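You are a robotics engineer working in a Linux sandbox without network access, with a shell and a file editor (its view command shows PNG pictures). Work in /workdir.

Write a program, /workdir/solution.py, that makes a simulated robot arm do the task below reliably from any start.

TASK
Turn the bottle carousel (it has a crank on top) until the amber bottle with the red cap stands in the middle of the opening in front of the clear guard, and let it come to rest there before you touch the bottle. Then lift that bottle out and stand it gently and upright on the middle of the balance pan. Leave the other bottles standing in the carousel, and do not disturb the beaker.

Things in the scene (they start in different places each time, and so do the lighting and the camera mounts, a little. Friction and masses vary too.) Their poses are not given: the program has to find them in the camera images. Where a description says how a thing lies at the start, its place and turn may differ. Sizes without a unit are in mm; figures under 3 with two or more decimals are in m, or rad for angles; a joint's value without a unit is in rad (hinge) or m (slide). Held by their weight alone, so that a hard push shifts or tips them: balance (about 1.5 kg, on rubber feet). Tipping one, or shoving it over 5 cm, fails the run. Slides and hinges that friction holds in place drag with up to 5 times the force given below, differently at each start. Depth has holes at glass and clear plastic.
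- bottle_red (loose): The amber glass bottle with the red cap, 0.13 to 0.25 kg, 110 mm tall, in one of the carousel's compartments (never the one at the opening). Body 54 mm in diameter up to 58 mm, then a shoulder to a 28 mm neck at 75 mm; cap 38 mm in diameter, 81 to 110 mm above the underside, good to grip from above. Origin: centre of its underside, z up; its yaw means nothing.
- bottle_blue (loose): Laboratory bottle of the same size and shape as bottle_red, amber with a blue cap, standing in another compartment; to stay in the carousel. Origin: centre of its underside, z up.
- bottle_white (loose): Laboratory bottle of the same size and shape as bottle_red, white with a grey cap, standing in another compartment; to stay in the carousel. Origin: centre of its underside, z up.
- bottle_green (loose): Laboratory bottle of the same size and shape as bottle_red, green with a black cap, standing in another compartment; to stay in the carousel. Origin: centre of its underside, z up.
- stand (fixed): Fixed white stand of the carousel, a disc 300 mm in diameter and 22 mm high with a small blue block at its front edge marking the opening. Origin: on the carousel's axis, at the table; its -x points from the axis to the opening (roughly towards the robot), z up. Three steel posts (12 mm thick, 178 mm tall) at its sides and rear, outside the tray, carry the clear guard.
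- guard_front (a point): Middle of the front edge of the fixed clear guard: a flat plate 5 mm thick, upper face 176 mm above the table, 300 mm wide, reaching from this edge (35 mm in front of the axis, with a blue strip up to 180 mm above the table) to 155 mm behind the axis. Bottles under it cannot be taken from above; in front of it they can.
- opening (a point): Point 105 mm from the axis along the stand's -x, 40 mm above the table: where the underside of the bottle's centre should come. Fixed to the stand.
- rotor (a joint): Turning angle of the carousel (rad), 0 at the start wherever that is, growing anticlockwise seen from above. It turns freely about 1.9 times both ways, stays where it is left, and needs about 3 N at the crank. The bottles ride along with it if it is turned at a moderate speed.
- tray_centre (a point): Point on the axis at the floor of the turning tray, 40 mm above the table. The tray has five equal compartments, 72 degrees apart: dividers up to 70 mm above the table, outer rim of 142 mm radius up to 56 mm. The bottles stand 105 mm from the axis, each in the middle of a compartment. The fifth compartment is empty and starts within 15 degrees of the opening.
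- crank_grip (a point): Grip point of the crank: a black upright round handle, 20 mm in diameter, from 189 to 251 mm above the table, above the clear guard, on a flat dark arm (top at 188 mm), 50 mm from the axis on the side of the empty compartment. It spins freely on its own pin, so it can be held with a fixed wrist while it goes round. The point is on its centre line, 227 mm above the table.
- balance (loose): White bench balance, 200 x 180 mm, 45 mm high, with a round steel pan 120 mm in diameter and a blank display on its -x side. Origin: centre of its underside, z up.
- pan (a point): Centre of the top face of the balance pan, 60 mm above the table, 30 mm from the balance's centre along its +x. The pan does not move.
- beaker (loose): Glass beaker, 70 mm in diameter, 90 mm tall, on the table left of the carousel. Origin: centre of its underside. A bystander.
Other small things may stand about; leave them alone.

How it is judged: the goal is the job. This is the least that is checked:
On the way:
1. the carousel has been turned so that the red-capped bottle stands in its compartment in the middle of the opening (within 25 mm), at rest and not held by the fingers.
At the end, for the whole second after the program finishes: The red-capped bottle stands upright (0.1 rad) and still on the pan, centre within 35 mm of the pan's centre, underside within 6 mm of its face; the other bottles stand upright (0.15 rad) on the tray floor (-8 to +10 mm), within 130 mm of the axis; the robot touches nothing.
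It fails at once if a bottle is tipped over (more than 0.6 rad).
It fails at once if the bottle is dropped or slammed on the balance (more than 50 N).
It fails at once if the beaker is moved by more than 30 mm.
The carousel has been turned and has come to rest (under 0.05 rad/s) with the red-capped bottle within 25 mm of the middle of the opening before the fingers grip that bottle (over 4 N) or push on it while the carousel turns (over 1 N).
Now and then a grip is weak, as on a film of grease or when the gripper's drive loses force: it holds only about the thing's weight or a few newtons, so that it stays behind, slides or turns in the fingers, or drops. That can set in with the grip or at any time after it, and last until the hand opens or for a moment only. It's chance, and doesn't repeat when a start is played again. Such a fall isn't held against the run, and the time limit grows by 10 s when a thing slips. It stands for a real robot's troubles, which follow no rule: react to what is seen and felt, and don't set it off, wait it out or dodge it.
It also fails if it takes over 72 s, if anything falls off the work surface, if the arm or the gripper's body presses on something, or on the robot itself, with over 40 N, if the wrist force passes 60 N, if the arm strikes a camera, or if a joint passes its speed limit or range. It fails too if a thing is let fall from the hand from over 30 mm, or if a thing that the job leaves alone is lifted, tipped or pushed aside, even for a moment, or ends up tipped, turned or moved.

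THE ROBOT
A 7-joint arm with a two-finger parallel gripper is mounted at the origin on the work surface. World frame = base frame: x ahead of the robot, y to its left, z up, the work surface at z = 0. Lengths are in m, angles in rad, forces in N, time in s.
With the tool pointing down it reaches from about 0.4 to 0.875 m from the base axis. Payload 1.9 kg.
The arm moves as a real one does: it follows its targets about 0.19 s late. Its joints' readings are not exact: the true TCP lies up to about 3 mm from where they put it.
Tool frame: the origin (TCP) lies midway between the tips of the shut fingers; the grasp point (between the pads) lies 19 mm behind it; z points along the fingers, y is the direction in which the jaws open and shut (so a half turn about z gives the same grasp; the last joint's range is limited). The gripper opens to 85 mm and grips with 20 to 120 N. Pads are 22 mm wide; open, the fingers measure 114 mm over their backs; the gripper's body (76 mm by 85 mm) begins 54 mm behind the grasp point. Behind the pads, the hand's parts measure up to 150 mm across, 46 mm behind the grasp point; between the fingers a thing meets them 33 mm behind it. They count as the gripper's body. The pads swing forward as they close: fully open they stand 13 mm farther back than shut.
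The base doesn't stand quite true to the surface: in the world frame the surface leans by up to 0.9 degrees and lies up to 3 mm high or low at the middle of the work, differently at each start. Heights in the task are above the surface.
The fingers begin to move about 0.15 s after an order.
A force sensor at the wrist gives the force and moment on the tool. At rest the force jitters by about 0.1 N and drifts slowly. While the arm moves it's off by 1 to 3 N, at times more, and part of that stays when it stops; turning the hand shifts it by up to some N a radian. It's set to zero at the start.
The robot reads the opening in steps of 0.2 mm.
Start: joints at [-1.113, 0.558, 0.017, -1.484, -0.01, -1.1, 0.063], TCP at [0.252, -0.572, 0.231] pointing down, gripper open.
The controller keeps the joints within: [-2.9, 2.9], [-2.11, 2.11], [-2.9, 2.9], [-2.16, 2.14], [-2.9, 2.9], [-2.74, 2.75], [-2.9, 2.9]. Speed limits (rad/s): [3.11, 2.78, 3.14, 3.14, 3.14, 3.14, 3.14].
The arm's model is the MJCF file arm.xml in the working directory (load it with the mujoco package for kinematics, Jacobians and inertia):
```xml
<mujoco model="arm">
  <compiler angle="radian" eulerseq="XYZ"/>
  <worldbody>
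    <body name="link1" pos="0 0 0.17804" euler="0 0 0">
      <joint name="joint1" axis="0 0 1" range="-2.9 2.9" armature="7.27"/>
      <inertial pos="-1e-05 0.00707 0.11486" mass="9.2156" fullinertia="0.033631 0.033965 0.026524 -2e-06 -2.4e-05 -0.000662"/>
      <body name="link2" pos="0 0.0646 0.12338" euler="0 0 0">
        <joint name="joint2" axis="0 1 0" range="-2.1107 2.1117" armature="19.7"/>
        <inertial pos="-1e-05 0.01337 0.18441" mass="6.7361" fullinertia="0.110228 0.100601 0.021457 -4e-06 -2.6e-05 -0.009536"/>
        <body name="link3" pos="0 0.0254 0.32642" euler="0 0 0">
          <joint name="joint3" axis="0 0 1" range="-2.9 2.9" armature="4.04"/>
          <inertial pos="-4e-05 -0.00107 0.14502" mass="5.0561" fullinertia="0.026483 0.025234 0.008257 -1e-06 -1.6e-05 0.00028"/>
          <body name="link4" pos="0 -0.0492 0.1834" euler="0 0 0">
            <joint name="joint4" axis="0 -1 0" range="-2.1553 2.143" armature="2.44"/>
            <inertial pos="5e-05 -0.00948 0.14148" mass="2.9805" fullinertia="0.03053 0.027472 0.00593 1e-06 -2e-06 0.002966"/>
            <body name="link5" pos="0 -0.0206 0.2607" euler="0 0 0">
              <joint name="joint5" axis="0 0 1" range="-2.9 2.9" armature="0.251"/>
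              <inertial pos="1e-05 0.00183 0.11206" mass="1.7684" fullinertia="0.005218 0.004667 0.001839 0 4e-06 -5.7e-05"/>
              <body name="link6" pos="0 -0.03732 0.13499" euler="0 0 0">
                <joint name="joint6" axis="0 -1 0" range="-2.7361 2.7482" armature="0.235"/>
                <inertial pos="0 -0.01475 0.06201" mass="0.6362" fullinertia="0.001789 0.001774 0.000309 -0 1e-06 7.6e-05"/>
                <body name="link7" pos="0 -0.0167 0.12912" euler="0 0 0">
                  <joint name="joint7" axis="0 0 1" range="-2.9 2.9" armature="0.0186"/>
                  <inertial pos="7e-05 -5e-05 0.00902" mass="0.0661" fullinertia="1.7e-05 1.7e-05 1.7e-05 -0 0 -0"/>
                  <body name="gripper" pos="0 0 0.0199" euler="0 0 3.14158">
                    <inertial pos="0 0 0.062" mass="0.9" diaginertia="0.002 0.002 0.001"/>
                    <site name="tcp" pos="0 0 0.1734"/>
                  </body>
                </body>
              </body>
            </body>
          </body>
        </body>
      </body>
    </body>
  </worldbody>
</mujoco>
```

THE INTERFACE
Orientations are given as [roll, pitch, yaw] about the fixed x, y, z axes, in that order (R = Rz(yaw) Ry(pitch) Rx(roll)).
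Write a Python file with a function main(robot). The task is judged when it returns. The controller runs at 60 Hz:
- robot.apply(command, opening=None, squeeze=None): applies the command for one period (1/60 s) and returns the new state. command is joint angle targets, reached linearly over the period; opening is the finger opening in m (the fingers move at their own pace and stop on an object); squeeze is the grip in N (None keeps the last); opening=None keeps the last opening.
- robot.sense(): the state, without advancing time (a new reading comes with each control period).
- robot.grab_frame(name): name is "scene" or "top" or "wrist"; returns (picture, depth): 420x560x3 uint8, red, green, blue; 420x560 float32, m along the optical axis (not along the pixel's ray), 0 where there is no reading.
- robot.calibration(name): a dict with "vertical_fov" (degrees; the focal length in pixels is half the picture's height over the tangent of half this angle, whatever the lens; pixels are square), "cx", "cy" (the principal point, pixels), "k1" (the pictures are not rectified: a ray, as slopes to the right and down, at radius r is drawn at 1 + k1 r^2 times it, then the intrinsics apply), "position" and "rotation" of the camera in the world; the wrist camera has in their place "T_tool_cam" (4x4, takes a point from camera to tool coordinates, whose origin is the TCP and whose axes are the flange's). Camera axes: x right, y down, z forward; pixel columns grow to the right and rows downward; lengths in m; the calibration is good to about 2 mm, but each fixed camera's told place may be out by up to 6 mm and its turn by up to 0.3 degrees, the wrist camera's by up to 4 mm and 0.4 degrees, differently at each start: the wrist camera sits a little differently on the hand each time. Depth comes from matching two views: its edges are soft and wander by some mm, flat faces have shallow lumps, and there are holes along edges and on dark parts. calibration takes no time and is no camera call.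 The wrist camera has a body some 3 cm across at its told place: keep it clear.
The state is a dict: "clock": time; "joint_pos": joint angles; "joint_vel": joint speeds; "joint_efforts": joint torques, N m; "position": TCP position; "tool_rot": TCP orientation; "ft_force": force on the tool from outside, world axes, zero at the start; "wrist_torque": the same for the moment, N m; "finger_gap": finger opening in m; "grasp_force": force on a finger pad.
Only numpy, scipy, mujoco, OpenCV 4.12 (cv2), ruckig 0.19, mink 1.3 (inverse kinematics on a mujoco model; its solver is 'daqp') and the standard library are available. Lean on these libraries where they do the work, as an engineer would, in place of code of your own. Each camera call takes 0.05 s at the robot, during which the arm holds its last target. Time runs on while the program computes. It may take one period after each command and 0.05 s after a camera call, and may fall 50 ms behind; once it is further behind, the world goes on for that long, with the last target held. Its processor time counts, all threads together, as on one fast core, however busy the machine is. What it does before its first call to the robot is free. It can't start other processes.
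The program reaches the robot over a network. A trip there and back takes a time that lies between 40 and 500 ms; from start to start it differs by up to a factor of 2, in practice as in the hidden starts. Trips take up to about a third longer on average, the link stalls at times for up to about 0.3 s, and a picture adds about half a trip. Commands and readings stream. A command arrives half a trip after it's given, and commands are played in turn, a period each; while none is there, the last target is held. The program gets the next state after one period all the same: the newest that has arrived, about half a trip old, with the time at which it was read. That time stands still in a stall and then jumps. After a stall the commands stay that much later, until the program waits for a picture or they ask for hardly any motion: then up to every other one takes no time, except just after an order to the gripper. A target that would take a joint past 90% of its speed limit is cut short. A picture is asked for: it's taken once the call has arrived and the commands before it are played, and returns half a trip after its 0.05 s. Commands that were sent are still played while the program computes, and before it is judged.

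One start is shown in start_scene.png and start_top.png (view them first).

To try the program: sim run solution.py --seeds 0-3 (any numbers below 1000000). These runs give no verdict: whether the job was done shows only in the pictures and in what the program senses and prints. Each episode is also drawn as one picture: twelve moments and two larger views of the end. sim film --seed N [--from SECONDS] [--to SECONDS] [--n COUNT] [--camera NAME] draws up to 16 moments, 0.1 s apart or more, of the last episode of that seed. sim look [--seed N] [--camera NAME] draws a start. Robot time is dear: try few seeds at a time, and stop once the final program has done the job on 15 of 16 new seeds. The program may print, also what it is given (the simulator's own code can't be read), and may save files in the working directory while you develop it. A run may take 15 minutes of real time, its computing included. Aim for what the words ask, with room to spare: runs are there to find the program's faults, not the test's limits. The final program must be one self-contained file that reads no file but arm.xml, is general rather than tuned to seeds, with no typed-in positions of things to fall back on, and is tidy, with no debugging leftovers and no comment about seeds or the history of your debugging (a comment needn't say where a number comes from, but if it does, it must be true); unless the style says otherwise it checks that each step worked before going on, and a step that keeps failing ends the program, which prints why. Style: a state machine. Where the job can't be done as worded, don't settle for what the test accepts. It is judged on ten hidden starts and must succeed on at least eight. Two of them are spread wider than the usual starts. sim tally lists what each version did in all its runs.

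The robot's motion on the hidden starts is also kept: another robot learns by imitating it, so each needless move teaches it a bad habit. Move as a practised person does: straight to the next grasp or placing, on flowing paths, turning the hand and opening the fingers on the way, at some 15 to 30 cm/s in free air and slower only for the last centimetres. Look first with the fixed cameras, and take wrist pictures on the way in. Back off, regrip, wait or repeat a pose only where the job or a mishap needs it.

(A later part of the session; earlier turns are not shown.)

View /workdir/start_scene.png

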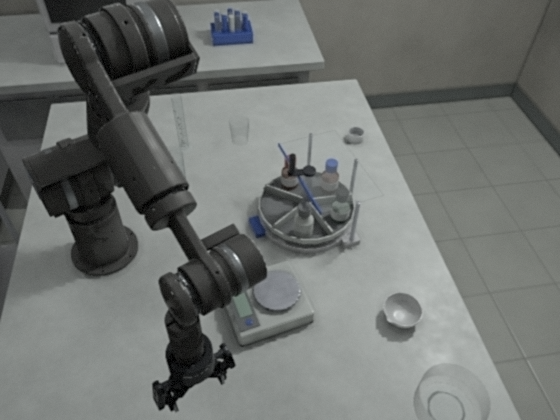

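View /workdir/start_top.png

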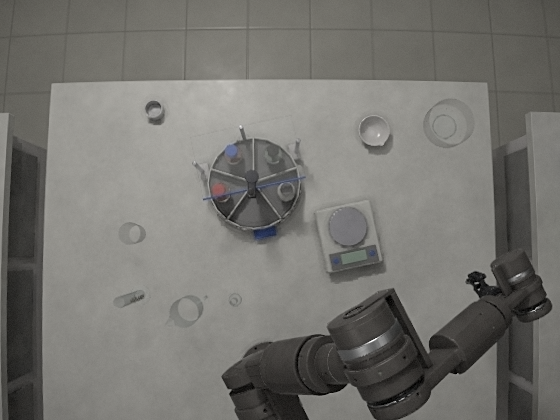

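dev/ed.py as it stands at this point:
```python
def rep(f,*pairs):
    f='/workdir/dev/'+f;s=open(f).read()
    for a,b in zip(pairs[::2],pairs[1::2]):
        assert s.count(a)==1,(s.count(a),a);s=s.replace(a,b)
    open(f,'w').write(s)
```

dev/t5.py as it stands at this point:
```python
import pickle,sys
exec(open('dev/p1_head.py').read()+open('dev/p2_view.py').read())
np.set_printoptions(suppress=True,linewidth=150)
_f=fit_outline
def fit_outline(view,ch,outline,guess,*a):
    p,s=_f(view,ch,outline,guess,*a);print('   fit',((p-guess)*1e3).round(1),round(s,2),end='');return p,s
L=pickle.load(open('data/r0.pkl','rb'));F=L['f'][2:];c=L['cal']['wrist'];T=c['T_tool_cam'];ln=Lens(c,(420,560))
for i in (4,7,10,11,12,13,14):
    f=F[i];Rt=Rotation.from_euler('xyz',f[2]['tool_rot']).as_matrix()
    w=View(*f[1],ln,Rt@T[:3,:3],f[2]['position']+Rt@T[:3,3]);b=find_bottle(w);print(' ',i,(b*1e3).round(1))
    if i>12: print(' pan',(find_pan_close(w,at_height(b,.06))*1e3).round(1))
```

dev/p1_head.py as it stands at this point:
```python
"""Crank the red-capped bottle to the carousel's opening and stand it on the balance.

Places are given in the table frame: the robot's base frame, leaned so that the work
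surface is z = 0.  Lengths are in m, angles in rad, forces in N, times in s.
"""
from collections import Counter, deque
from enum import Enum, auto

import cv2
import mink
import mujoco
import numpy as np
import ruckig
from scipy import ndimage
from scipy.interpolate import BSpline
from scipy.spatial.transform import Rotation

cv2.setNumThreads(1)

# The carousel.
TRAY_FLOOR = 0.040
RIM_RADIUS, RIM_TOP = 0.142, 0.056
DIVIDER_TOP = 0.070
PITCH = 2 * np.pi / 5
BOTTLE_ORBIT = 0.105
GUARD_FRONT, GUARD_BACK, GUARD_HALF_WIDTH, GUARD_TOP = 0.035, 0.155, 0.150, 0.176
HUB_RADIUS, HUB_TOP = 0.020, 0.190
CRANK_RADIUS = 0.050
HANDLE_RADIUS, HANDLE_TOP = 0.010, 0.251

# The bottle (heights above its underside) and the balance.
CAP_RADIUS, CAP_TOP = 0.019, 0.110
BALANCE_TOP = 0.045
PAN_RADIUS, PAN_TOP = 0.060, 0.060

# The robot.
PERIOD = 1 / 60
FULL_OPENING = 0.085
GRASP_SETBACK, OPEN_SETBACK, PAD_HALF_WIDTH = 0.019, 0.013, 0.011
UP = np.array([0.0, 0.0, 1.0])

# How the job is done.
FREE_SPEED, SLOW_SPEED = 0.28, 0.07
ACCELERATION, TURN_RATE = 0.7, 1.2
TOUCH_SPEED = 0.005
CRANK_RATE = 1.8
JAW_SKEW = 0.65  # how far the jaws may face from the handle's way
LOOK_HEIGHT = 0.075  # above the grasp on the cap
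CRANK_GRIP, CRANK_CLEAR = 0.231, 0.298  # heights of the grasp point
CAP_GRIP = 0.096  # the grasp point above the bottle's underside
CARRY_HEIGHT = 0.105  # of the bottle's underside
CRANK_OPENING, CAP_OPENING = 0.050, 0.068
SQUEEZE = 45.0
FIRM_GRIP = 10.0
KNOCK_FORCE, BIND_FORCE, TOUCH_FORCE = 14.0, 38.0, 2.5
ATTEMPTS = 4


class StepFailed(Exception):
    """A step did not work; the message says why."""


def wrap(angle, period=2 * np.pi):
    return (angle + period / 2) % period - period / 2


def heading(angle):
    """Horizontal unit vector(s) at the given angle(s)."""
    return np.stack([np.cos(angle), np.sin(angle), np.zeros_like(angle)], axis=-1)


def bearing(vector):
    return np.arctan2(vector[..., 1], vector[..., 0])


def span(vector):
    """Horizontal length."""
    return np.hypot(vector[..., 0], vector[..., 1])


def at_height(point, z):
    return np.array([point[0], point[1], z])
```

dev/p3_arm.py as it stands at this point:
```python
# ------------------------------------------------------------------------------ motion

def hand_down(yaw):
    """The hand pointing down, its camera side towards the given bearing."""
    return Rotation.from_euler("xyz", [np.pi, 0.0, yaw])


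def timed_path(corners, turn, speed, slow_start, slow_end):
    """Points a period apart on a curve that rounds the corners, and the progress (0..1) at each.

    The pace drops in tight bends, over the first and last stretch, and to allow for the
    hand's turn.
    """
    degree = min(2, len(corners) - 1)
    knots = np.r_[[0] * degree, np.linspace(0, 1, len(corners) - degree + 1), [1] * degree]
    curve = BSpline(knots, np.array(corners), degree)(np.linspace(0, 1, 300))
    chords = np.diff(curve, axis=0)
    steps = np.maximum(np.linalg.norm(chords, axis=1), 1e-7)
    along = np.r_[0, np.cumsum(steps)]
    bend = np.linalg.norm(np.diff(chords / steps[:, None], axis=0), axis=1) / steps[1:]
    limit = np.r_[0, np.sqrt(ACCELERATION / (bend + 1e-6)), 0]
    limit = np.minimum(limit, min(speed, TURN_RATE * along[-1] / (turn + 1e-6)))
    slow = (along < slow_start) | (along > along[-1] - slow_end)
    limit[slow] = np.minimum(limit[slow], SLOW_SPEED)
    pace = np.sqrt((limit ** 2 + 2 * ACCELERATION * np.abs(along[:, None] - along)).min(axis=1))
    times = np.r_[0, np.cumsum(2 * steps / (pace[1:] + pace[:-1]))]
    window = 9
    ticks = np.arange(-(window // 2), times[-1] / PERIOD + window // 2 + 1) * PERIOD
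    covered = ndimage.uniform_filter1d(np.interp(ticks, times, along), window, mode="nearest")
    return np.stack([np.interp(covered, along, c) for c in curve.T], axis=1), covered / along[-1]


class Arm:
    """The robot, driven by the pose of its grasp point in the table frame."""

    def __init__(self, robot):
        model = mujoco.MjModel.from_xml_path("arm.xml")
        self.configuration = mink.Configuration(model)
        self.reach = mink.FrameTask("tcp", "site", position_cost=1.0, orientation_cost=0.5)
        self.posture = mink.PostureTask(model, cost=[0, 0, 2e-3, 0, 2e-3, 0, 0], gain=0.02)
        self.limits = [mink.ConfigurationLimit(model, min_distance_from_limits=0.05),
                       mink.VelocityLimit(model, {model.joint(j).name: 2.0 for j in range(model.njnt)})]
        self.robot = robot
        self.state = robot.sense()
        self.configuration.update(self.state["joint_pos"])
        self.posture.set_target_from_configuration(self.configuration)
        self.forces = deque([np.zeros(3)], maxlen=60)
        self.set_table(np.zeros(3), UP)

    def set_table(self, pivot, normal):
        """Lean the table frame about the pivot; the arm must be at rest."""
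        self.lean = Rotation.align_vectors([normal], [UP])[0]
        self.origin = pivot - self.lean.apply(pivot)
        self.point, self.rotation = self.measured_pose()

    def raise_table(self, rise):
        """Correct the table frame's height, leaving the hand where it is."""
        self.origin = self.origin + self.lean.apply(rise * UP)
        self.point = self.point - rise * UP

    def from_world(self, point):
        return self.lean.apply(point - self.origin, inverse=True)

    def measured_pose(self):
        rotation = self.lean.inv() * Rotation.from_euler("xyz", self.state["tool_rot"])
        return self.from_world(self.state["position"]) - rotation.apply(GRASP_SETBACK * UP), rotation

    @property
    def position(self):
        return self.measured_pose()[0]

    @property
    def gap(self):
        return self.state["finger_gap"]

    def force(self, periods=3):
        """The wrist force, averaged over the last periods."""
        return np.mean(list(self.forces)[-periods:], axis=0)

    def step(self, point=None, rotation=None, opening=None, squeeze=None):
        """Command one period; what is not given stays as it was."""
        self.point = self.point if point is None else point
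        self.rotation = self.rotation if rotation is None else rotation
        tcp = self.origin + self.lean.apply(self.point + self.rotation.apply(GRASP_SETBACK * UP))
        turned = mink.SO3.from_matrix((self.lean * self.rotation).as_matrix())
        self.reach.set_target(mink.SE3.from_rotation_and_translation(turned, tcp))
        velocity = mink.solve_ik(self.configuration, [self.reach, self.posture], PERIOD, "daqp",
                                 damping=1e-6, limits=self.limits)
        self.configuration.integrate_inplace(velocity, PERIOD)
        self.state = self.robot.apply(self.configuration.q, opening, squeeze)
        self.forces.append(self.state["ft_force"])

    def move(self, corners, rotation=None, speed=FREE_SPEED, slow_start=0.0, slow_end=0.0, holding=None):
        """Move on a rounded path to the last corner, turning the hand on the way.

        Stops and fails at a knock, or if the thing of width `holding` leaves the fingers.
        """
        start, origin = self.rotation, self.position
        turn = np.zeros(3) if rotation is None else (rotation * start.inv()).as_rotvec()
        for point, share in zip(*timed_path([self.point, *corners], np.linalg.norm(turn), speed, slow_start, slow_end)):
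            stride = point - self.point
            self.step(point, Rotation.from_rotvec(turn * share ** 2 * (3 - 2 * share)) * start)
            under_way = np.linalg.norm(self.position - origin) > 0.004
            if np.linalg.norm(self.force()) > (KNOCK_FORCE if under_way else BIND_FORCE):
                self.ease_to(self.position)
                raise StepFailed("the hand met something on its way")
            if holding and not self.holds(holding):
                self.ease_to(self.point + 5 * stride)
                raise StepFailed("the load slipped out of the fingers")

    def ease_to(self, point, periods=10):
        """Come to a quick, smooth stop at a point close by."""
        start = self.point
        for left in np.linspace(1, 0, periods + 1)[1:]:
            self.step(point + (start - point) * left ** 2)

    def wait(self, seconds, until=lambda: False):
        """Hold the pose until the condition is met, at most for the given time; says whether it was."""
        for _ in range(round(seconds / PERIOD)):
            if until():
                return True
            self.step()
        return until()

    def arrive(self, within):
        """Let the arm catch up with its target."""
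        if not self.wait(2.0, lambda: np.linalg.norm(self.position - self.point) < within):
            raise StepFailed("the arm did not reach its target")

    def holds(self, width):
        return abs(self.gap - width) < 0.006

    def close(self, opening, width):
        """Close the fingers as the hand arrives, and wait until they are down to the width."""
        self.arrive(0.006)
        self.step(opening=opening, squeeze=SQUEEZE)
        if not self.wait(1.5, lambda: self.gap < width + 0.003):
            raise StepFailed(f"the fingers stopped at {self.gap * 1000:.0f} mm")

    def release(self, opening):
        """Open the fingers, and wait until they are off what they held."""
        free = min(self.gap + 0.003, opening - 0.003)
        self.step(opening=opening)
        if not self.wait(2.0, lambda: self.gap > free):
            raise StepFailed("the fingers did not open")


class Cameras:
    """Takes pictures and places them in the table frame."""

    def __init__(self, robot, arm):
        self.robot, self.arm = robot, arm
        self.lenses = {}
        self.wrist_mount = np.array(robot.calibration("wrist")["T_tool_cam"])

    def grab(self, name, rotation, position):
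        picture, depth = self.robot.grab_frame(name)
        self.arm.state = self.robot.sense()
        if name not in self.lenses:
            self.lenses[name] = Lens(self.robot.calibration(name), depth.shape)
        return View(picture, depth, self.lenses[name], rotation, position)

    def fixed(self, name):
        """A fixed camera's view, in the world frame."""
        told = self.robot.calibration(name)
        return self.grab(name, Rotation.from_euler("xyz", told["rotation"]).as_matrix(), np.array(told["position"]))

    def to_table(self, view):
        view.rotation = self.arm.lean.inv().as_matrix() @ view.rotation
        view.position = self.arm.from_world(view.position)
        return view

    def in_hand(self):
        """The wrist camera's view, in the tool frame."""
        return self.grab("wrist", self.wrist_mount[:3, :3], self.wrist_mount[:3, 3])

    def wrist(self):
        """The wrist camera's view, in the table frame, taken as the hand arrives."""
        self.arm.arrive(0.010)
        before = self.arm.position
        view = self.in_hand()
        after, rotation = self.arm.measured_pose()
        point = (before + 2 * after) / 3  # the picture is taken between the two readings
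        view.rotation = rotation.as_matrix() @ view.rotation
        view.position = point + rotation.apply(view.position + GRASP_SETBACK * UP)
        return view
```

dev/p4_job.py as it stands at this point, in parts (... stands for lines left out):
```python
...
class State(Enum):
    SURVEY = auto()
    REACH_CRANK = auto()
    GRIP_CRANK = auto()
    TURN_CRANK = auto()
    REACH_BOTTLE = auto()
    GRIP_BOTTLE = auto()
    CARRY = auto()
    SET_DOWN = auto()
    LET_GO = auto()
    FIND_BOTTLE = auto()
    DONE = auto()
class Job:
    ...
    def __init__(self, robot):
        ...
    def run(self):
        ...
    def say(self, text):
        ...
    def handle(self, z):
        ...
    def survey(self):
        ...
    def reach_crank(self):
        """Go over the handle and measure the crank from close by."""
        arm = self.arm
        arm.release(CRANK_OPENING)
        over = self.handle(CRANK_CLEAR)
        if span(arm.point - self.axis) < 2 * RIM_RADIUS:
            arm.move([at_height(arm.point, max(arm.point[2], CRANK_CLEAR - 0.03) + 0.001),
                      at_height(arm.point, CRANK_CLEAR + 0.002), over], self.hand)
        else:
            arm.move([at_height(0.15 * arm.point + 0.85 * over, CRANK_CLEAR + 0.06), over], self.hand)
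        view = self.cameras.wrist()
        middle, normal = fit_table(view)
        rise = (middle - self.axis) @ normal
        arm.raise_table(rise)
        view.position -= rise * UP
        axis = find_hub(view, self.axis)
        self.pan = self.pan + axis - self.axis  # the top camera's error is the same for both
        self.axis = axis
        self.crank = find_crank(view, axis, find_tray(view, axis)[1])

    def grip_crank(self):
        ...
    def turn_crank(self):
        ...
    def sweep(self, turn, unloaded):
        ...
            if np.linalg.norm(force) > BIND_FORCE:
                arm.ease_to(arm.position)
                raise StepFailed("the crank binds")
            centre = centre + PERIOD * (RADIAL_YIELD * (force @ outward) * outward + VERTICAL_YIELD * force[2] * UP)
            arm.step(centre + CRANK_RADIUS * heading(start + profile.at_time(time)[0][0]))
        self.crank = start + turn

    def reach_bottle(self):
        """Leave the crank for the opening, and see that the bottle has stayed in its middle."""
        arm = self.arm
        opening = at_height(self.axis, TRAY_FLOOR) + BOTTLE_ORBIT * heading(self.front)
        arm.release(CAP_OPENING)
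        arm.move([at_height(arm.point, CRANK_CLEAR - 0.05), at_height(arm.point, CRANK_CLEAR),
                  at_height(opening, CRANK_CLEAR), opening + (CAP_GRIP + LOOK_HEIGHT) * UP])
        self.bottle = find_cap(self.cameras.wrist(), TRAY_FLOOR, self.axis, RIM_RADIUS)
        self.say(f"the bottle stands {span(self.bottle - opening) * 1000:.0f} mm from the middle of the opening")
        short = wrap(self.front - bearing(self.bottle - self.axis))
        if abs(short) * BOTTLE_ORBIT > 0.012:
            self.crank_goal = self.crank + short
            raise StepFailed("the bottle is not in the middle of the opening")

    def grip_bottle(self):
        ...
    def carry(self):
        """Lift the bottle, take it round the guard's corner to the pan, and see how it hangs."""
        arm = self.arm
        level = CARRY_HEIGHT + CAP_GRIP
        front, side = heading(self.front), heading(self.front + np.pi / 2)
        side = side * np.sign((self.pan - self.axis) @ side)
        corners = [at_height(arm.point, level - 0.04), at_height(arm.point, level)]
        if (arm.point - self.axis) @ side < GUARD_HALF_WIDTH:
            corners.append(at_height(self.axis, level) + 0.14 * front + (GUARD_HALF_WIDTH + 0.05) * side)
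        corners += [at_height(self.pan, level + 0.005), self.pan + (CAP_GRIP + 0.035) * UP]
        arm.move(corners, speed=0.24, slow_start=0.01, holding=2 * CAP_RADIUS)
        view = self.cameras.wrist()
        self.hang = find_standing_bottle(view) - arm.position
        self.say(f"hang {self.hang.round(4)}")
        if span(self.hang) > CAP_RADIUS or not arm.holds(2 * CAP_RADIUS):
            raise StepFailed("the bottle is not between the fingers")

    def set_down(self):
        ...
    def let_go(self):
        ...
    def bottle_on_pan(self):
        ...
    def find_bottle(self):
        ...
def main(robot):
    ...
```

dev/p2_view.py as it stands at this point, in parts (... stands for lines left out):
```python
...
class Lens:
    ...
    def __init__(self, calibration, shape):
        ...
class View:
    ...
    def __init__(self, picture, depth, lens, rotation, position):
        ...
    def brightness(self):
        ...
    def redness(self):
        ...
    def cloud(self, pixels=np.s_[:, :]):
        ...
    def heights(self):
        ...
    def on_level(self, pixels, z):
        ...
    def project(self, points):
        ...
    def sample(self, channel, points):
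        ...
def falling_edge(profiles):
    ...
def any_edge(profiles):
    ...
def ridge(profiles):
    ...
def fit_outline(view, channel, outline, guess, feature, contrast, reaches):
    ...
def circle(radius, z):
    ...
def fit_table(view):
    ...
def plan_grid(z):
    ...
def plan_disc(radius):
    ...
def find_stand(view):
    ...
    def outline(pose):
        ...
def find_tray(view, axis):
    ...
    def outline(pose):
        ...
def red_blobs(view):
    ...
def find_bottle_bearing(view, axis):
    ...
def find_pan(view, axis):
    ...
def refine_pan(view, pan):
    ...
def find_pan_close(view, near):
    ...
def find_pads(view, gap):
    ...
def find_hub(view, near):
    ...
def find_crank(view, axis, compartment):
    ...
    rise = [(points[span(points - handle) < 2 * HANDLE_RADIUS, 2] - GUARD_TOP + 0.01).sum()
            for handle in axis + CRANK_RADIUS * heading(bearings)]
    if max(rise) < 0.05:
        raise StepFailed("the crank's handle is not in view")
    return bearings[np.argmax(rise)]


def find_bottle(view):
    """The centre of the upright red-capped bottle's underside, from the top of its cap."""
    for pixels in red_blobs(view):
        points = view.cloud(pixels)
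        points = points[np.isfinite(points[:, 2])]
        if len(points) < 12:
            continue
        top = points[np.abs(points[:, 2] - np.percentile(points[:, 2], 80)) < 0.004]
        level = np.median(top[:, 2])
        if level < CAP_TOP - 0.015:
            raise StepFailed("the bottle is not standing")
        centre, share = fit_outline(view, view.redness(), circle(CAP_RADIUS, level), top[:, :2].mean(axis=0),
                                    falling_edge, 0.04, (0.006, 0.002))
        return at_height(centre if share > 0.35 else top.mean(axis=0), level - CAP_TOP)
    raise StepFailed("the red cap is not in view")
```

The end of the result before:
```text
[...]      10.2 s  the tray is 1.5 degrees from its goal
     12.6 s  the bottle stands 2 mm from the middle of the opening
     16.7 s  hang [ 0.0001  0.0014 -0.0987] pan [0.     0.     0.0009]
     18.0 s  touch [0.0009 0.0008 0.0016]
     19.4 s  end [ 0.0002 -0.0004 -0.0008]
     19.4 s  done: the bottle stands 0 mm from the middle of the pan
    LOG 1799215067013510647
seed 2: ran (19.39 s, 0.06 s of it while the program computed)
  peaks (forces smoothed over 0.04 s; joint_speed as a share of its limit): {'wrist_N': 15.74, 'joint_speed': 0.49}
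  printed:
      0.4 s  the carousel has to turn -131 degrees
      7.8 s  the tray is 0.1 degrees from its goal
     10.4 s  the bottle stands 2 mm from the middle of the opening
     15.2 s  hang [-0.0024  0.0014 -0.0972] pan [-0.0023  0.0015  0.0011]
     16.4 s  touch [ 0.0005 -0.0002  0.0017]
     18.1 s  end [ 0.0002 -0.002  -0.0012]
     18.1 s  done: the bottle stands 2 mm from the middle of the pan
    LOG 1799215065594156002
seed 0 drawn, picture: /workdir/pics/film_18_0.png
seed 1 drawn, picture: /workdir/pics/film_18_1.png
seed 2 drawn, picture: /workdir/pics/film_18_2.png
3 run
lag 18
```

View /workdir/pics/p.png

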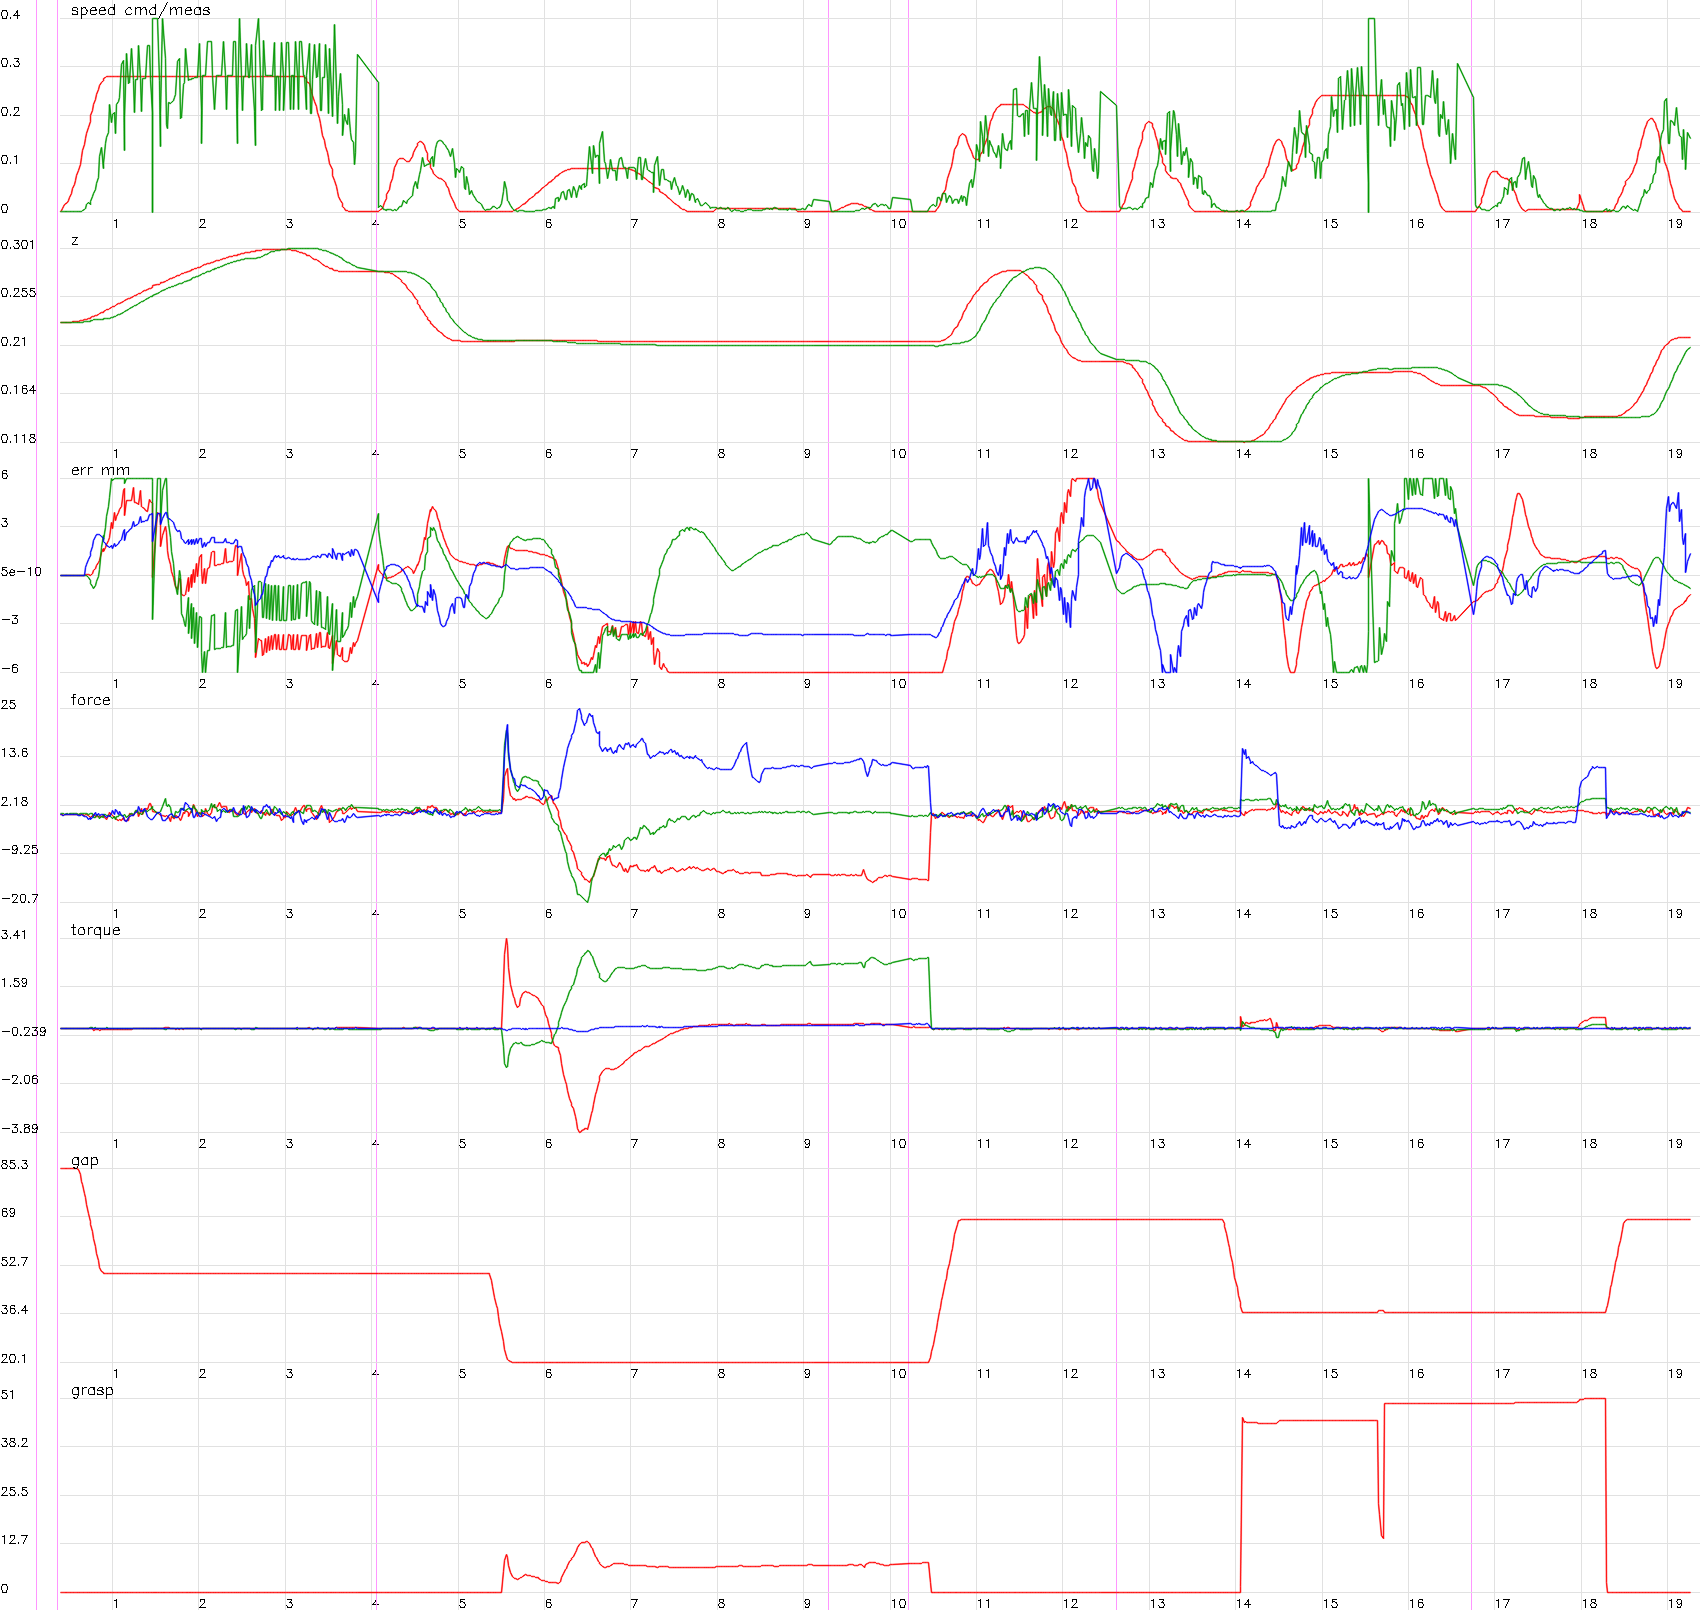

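```bash
cd /workdir; python3 dev/plot.py 0 10 17; cat > dev/t6.py <<'E'
import pickle,numpy as np,mujoco,sys
m=mujoco.MjModel.from_xml_path('arm.xml');d=mujoco.MjData(m)
def fk(q): d.qpos[:]=q;mujoco.mj_kinematics(m,d);return d.site_xpos[0].copy()
for s in sys.argv[1:]:
  L=pickle.load(open(f'data/r{s}.pkl','rb'));T=L['t']
  for f in L['f'][2:]:
    if abs(f[2]['finger_gap']-.02)<.004: print(s,((f[2]['position']-fk(T[f[3]-1][0]))*1e3).round(1),f[2]['ft_force'].round(1))
E
python3 dev/t6.py 0 1 2
```

View /workdir/pics/p.png

View /workdir/pics/film_18_0.png

```text
lag 16
0 [-4.6 -0.7 -3.5] [-7.4 -3.  -6.3]
1 [-8.5  2.4 -3.7] [-14.3   0.7  11.7]
1 [-8.9  2.4 -3.7] [-15.4  -0.7  11.6]
2 [-0.8 -1.4 -1.2] [-1.1 -0.6 -0.4]
```

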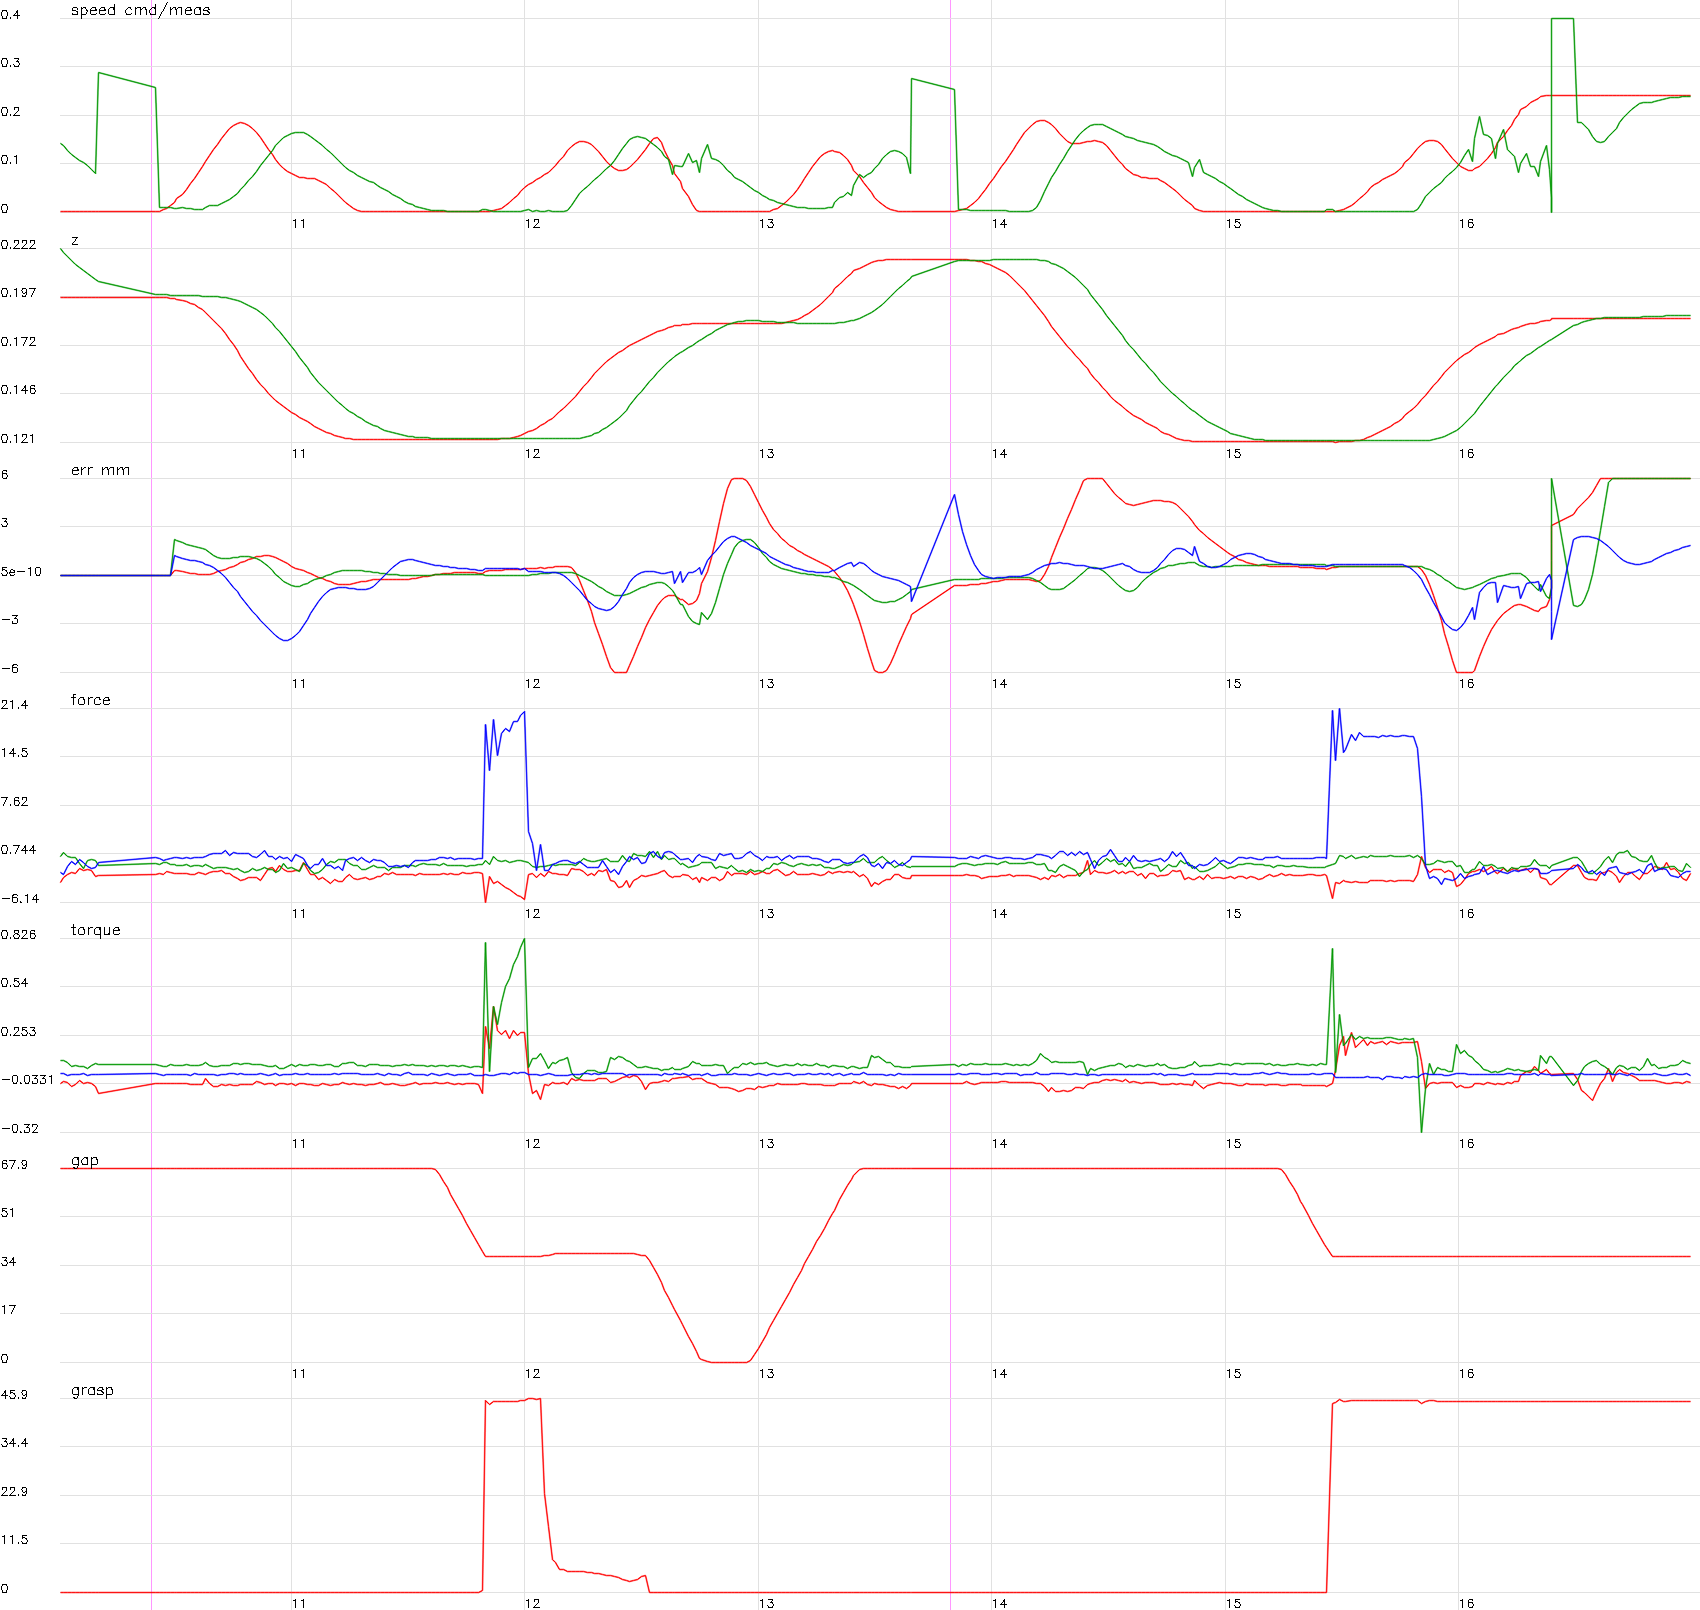

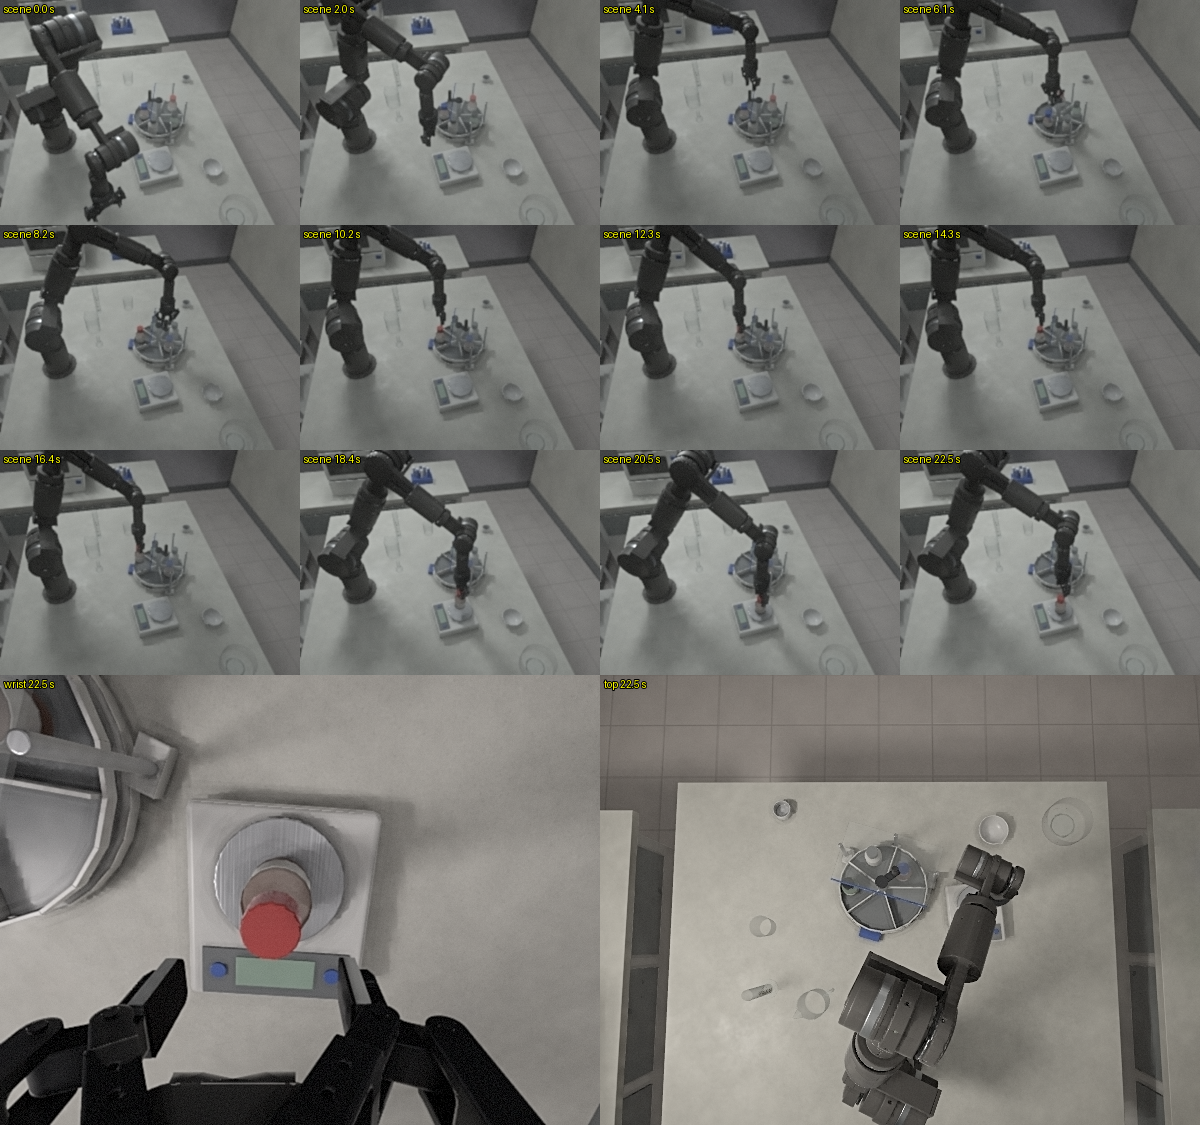

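```bash
cd /workdir/dev; grep -c ARM_GIVE p1_head.py; python3 - <<'E'
from ed import rep
rep('p1_head.py','FULL_OPENING = 0.085\n','ARM_GIVE = 0.0006  # m per N, sideways at the hand\n')
rep('p3_arm.py','orientation_cost=0.5','orientation_cost=0.05','min_distance_from_limits=0.05','min_distance_from_limits=0.035','0, 0, 2e-3, 0, 2e-3, 0, 0','0, 0, 2e-2, 0, 1e-3, 0, 0',
'def wrist(self):','def wrist(self, within=0.010):','self.arm.arrive(0.010)','self.arm.arrive(within)',
'''    def ease_to''','''    def keep_tilt(self):
        """Adopt the tilt that the elbow's range forces on the hand close to the base."""
        reached = self.configuration.get_transform_frame_to_world("tcp", "site").rotation()
        self.rotation = self.lean.inv() * Rotation.from_matrix(reached.as_matrix())

    def ease_to''')
s=open('p4_job.py').read()
a=s.index('    def sweep');b=s.index('    def reach_bottle')
s=s[:a]+'''    def sweep(self, turn):
        """Take the handle round the axis, aiming ahead by as much as its drag holds the arm back."""
        arm, start, sense = self.arm, self.crank, np.sign(turn)
        centre = at_height(self.axis, CRANK_GRIP)
        lead = sense * wrap(bearing(arm.point - centre) - start)
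        yaw = arm.rotation.as_euler("xyz")[2]
        swing = wrap(self.crank_yaw(start + turn) - yaw)
        request, profile = ruckig.InputParameter(1), ruckig.Trajectory(1)
        request.target_position = [turn]
        request.max_velocity, request.max_acceleration, request.max_jerk = [CRANK_RATE], [3.0], [15.0]
        ruckig.Ruckig(1).calculate(request, profile)
        for time in np.arange(PERIOD, profile.duration + 1.0, PERIOD):
            angle = profile.at_time(time)[0][0]
            if time < profile.duration:
                drag = -sense * arm.force() @ heading(self.crank + np.pi / 2)
                lead += (np.clip(drag, 0, 16) * ARM_GIVE / CRANK_RADIUS - lead) * PERIOD / 0.25
            elif time > profile.duration + 0.3:
                lead += 0.15 * PERIOD  # still short: ease on
            arm.step(centre + CRANK_RADIUS * heading(start + angle + sense * lead),
                     hand_down(yaw + swing * angle / turn))
            self.crank = bearing(arm.position - centre)
            if np.linalg.norm(arm.force()) > BIND_FORCE:
                raise StepFailed("the crank binds")
            if not arm.holds(2 * HANDLE_RADIUS):
                raise StepFailed("the fingers gave way")
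            if time > profile.duration and sense * wrap(start + turn - self.crank) < 0.035:
                return

'''+s[b:]
a=s.index('    def seek_bottle');b=s.index('def main')
s=s[:a]+'''    def seek_bottle(self):
        """After a mishap, look where the bottle is now: below the hand, or else with the fixed cameras."""
        arm = self.arm
        level = PAN_TOP + CAP_GRIP + LOOK_HEIGHT
        arm.release(CAP_OPENING)
        arm.move([at_height(arm.point, level), at_height(self.bottle, level)])
        try:
            self.bottle = find_bottle(self.cameras.wrist())
        except StepFailed:
            for name in ("scene", "top"):
                patches = red_patches(self.cameras.to_table(self.cameras.fixed(name)))
                if patches and self.within_reach(np.median(patches[0], axis=0)):
                    self.bottle = np.median(patches[0], axis=0)
                    break
            raise
        if not self.within_reach(self.bottle):
            raise StepFailed("the bottle stands where the hand cannot get at it")
        return State.DONE if self.bottle_on_pan() else None

    def within_reach(self, place):
        """Whether the hand can come down on a place, clear of the guard and the crank."""
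        spoke = place - self.axis
        clear = (spoke @ heading(self.front) > GUARD_FRONT + 0.04
                 or abs(spoke @ heading(self.front + np.pi / 2)) > GUARD_HALF_WIDTH + 0.07)
        return clear and 0.35 < span(place) < 0.85


'''+s[b:]
open('p4_job.py','w').write(s)
rep('p4_job.py','''            view = self.cameras.wrist()
            expected''','''            view = self.cameras.wrist(within=0.025)
            expected''',
'''        if (arm.point - self.axis) @ side < GUARD_HALF_WIDTH:''','''        if (arm.point - self.axis) @ side < GUARD_HALF_WIDTH and (self.pan - self.axis) @ front < 0.15:''',
'CAP_GRIP + 0.035','CAP_GRIP + 0.04','level + 0.005','level + 0.01',
'''        arm.move(corners, speed=0.24, slow_start=0.01, holding=2 * CAP_RADIUS)
''','''        arm.keep_tilt()
        try:
            arm.move(corners, slow_start=0.01, holding=2 * CAP_RADIUS)
        finally:
            self.bottle = arm.position - CAP_GRIP * UP
''')
s=open('p2_view.py').read()
s=s[:s.index('def find_bottle(view)')]+'''def red_patches(view):
    """The measured points of each red patch that has depth, the strongest first."""
    patches = [view.cloud(pixels) for pixels in red_blobs(view)]
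    patches = [points[np.isfinite(points[:, 2])] for points in patches]
    return [points for points in patches if len(points) >= 12]


def find_bottle(view):
    """The centre of the upright red-capped bottle's underside, from the top of its cap."""
    patches = red_patches(view)
    if not patches:
        raise StepFailed("the red cap is not in view")
    points = patches[0]
    top = points[np.abs(points[:, 2] - np.percentile(points[:, 2], 80, method="nearest")) < 0.004]
    level = np.median(top[:, 2])
    if level < CAP_TOP - 0.01:
        raise StepFailed("the bottle is not standing")
    centre, share = fit_outline(view, view.redness(), circle(CAP_RADIUS, level), top[:, :2].mean(axis=0),
                                falling_edge, 0.04, (0.006, 0.002))
    return at_height(centre if share > 0.35 else top.mean(axis=0), level - CAP_TOP)


'''
open('p2_view.py','w').write(s)
E
cd ..; cat > dev/t7.py <<'E'
import pickle,glob,time
exec(''.join(open(f).read() for f in sorted(glob.glob('dev/p[1234]_*.py'))))
np.set_printoptions(suppress=True,linewidth=150)
m=mujoco.MjModel.from_xml_path('arm.xml');dd=mujoco.MjData(m)
class R:
    def __init__(s,d): s.d=d;s.s=dict(d['s']);s.Q=[]
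    def sense(s): return s.s
    def calibration(s,n): return s.d[n+'_cal']
    def grab_frame(s,n): return s.d[n]
    def apply(s,q,o=None,f=None):
        dd.qpos[:]=q;mujoco.mj_kinematics(m,dd);s.Q.append(q);s.s=dict(s.s,position=dd.site_xpos[0].copy(),tool_rot=Rotation.from_matrix(dd.site_xmat[0].reshape(3,3)).as_euler('xyz'));return s.s
for k in range(6):
    d=pickle.load(open(f'data/s{k}.pkl','rb'))
    for name,e in (('top',d),('scene',dict(d,top=d['scene'],top_cal=d['scene_cal'])),('dim',dict(d,top=((d['top'][0]*[.45,.5,.55]+np.random.randn(420,560,3)*2).clip(0,255).astype(np.uint8),d['top'][1]))),('bright',dict(d,top=((d['top'][0]*[1.7,1.55,1.4]).clip(0,255).astype(np.uint8),d['top'][1])))):
        j=Job(R(e));j.say=lambda t:None
        try: j.survey();print(k,name,j.axis[:2].round(3),np.degrees([j.front,j.crank,j.crank_goal]).round(1)%360,j.pan.round(3))
        except StepFailed as x: print(k,name,x)
for x in (.45,.42,.39,.36):
    r=R(d);a=Arm(r);t=time.process_time();a.move([np.array([.5,0,.3]),np.array([x,0,.25]),np.array([x,0,.136])],hand_down(.45));a.wait(.2)
    print(x,((a.position-a.point)*1e3).round(1),np.degrees((a.measured_pose()[1]*a.rotation.inv()).magnitude()).round(2),r.Q[-1].round(2),(abs(np.diff(r.Q,axis=0)).max()*60).round(2),(time.process_time()-t)/len(r.Q))
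a.move([a.point,a.point]);print(a.point,len(r.Q))
E
python3 dev/t7.py
```

```text
0
0 top [0.572 0.034] [163.6 169.7 307.6] [ 0.518 -0.263  0.06 ]
0 scene [0.566 0.033] [163.4 169.8 307.4] [ 0.512 -0.268  0.06 ]
0 dim [0.572 0.034] [163.6 169.7 307.6] [ 0.518 -0.263  0.06 ]
0 bright [0.572 0.034] [163.6 169.7 307.6] [ 0.518 -0.263  0.06 ]
1 top [0.6   0.154] [195.3 192.7  51.3] [ 0.578 -0.196  0.06 ]
1 scene [0.607 0.145] [195.9 192.9  51.9] [ 0.589 -0.209  0.06 ]
1 dim [0.6   0.154] [195.3 192.7  51.3] [ 0.578 -0.196  0.06 ]
1 bright [0.6   0.154] [195.3 192.7  51.3] [ 0.578 -0.196  0.06 ]
2 top [0.593 0.109] [166.3 153.3  22.3] [ 0.559 -0.352  0.06 ]
2 scene the red cap is not in view
2 dim the red cap is not in view
2 bright [0.593 0.109] [166.3 153.3  22.3] [ 0.559 -0.352  0.06 ]
3 top [0.552 0.044] [183.2 173.  111.2] [ 0.496 -0.259  0.06 ]
3 scene [0.55  0.056] [183.4 173.2 111.4] [ 0.495 -0.25   0.06 ]
3 dim [0.552 0.044] [183.2 172.9 111.2] [ 0.497 -0.259  0.06 ]
3 bright [0.552 0.044] [183.2 173.  111.2] [ 0.496 -0.259  0.06 ]
4 top [0.616 0.023] [165.2 156.1 237.2] [ 0.605 -0.343  0.06 ]
4 scene [0.613 0.026] [165.8 156.5 237.8] [ 0.608 -0.338  0.06 ]
4 dim the red cap is not in view
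4 bright [0.616 0.023] [165.2 156.1 237.2] [ 0.605 -0.343  0.06 ]
5 top [0.573 0.05 ] [172.8 159.3 244.8] [ 0.476 -0.2    0.06 ]
5 scene [0.57  0.046] [172.9 159.5 244.9] [ 0.476 -0.204  0.06 ]
5 dim the red cap is not in view
5 bright [0.573 0.05 ] [172.8 159.3 244.8] [ 0.476 -0.2    0.06 ]
0.45 [ 0. -0.  0.] 0.0 [ 0.06  0.44  0.02 -2.08 -0.01 -0.62 -0.36] 0.76 0.0002162281409691626
0.42 [ 0. -0.  0.] 0.08 [ 0.17  0.43 -0.12 -2.12  0.09 -0.59 -0.46] 0.8 0.0002136722863436121
0.39 [ 0.1 -0.   0. ] 0.21 [ 0.38  0.48 -0.38 -2.12  0.31 -0.6  -0.67] 1.71 0.00021643096475770906
0.36 [ 0.2 -0.   0. ] 0.39 [ 0.58  0.56 -0.67 -2.12  0.58 -0.65 -0.94] 2.0 0.0002149184166666657
[0.36  0.    0.136] 238
```

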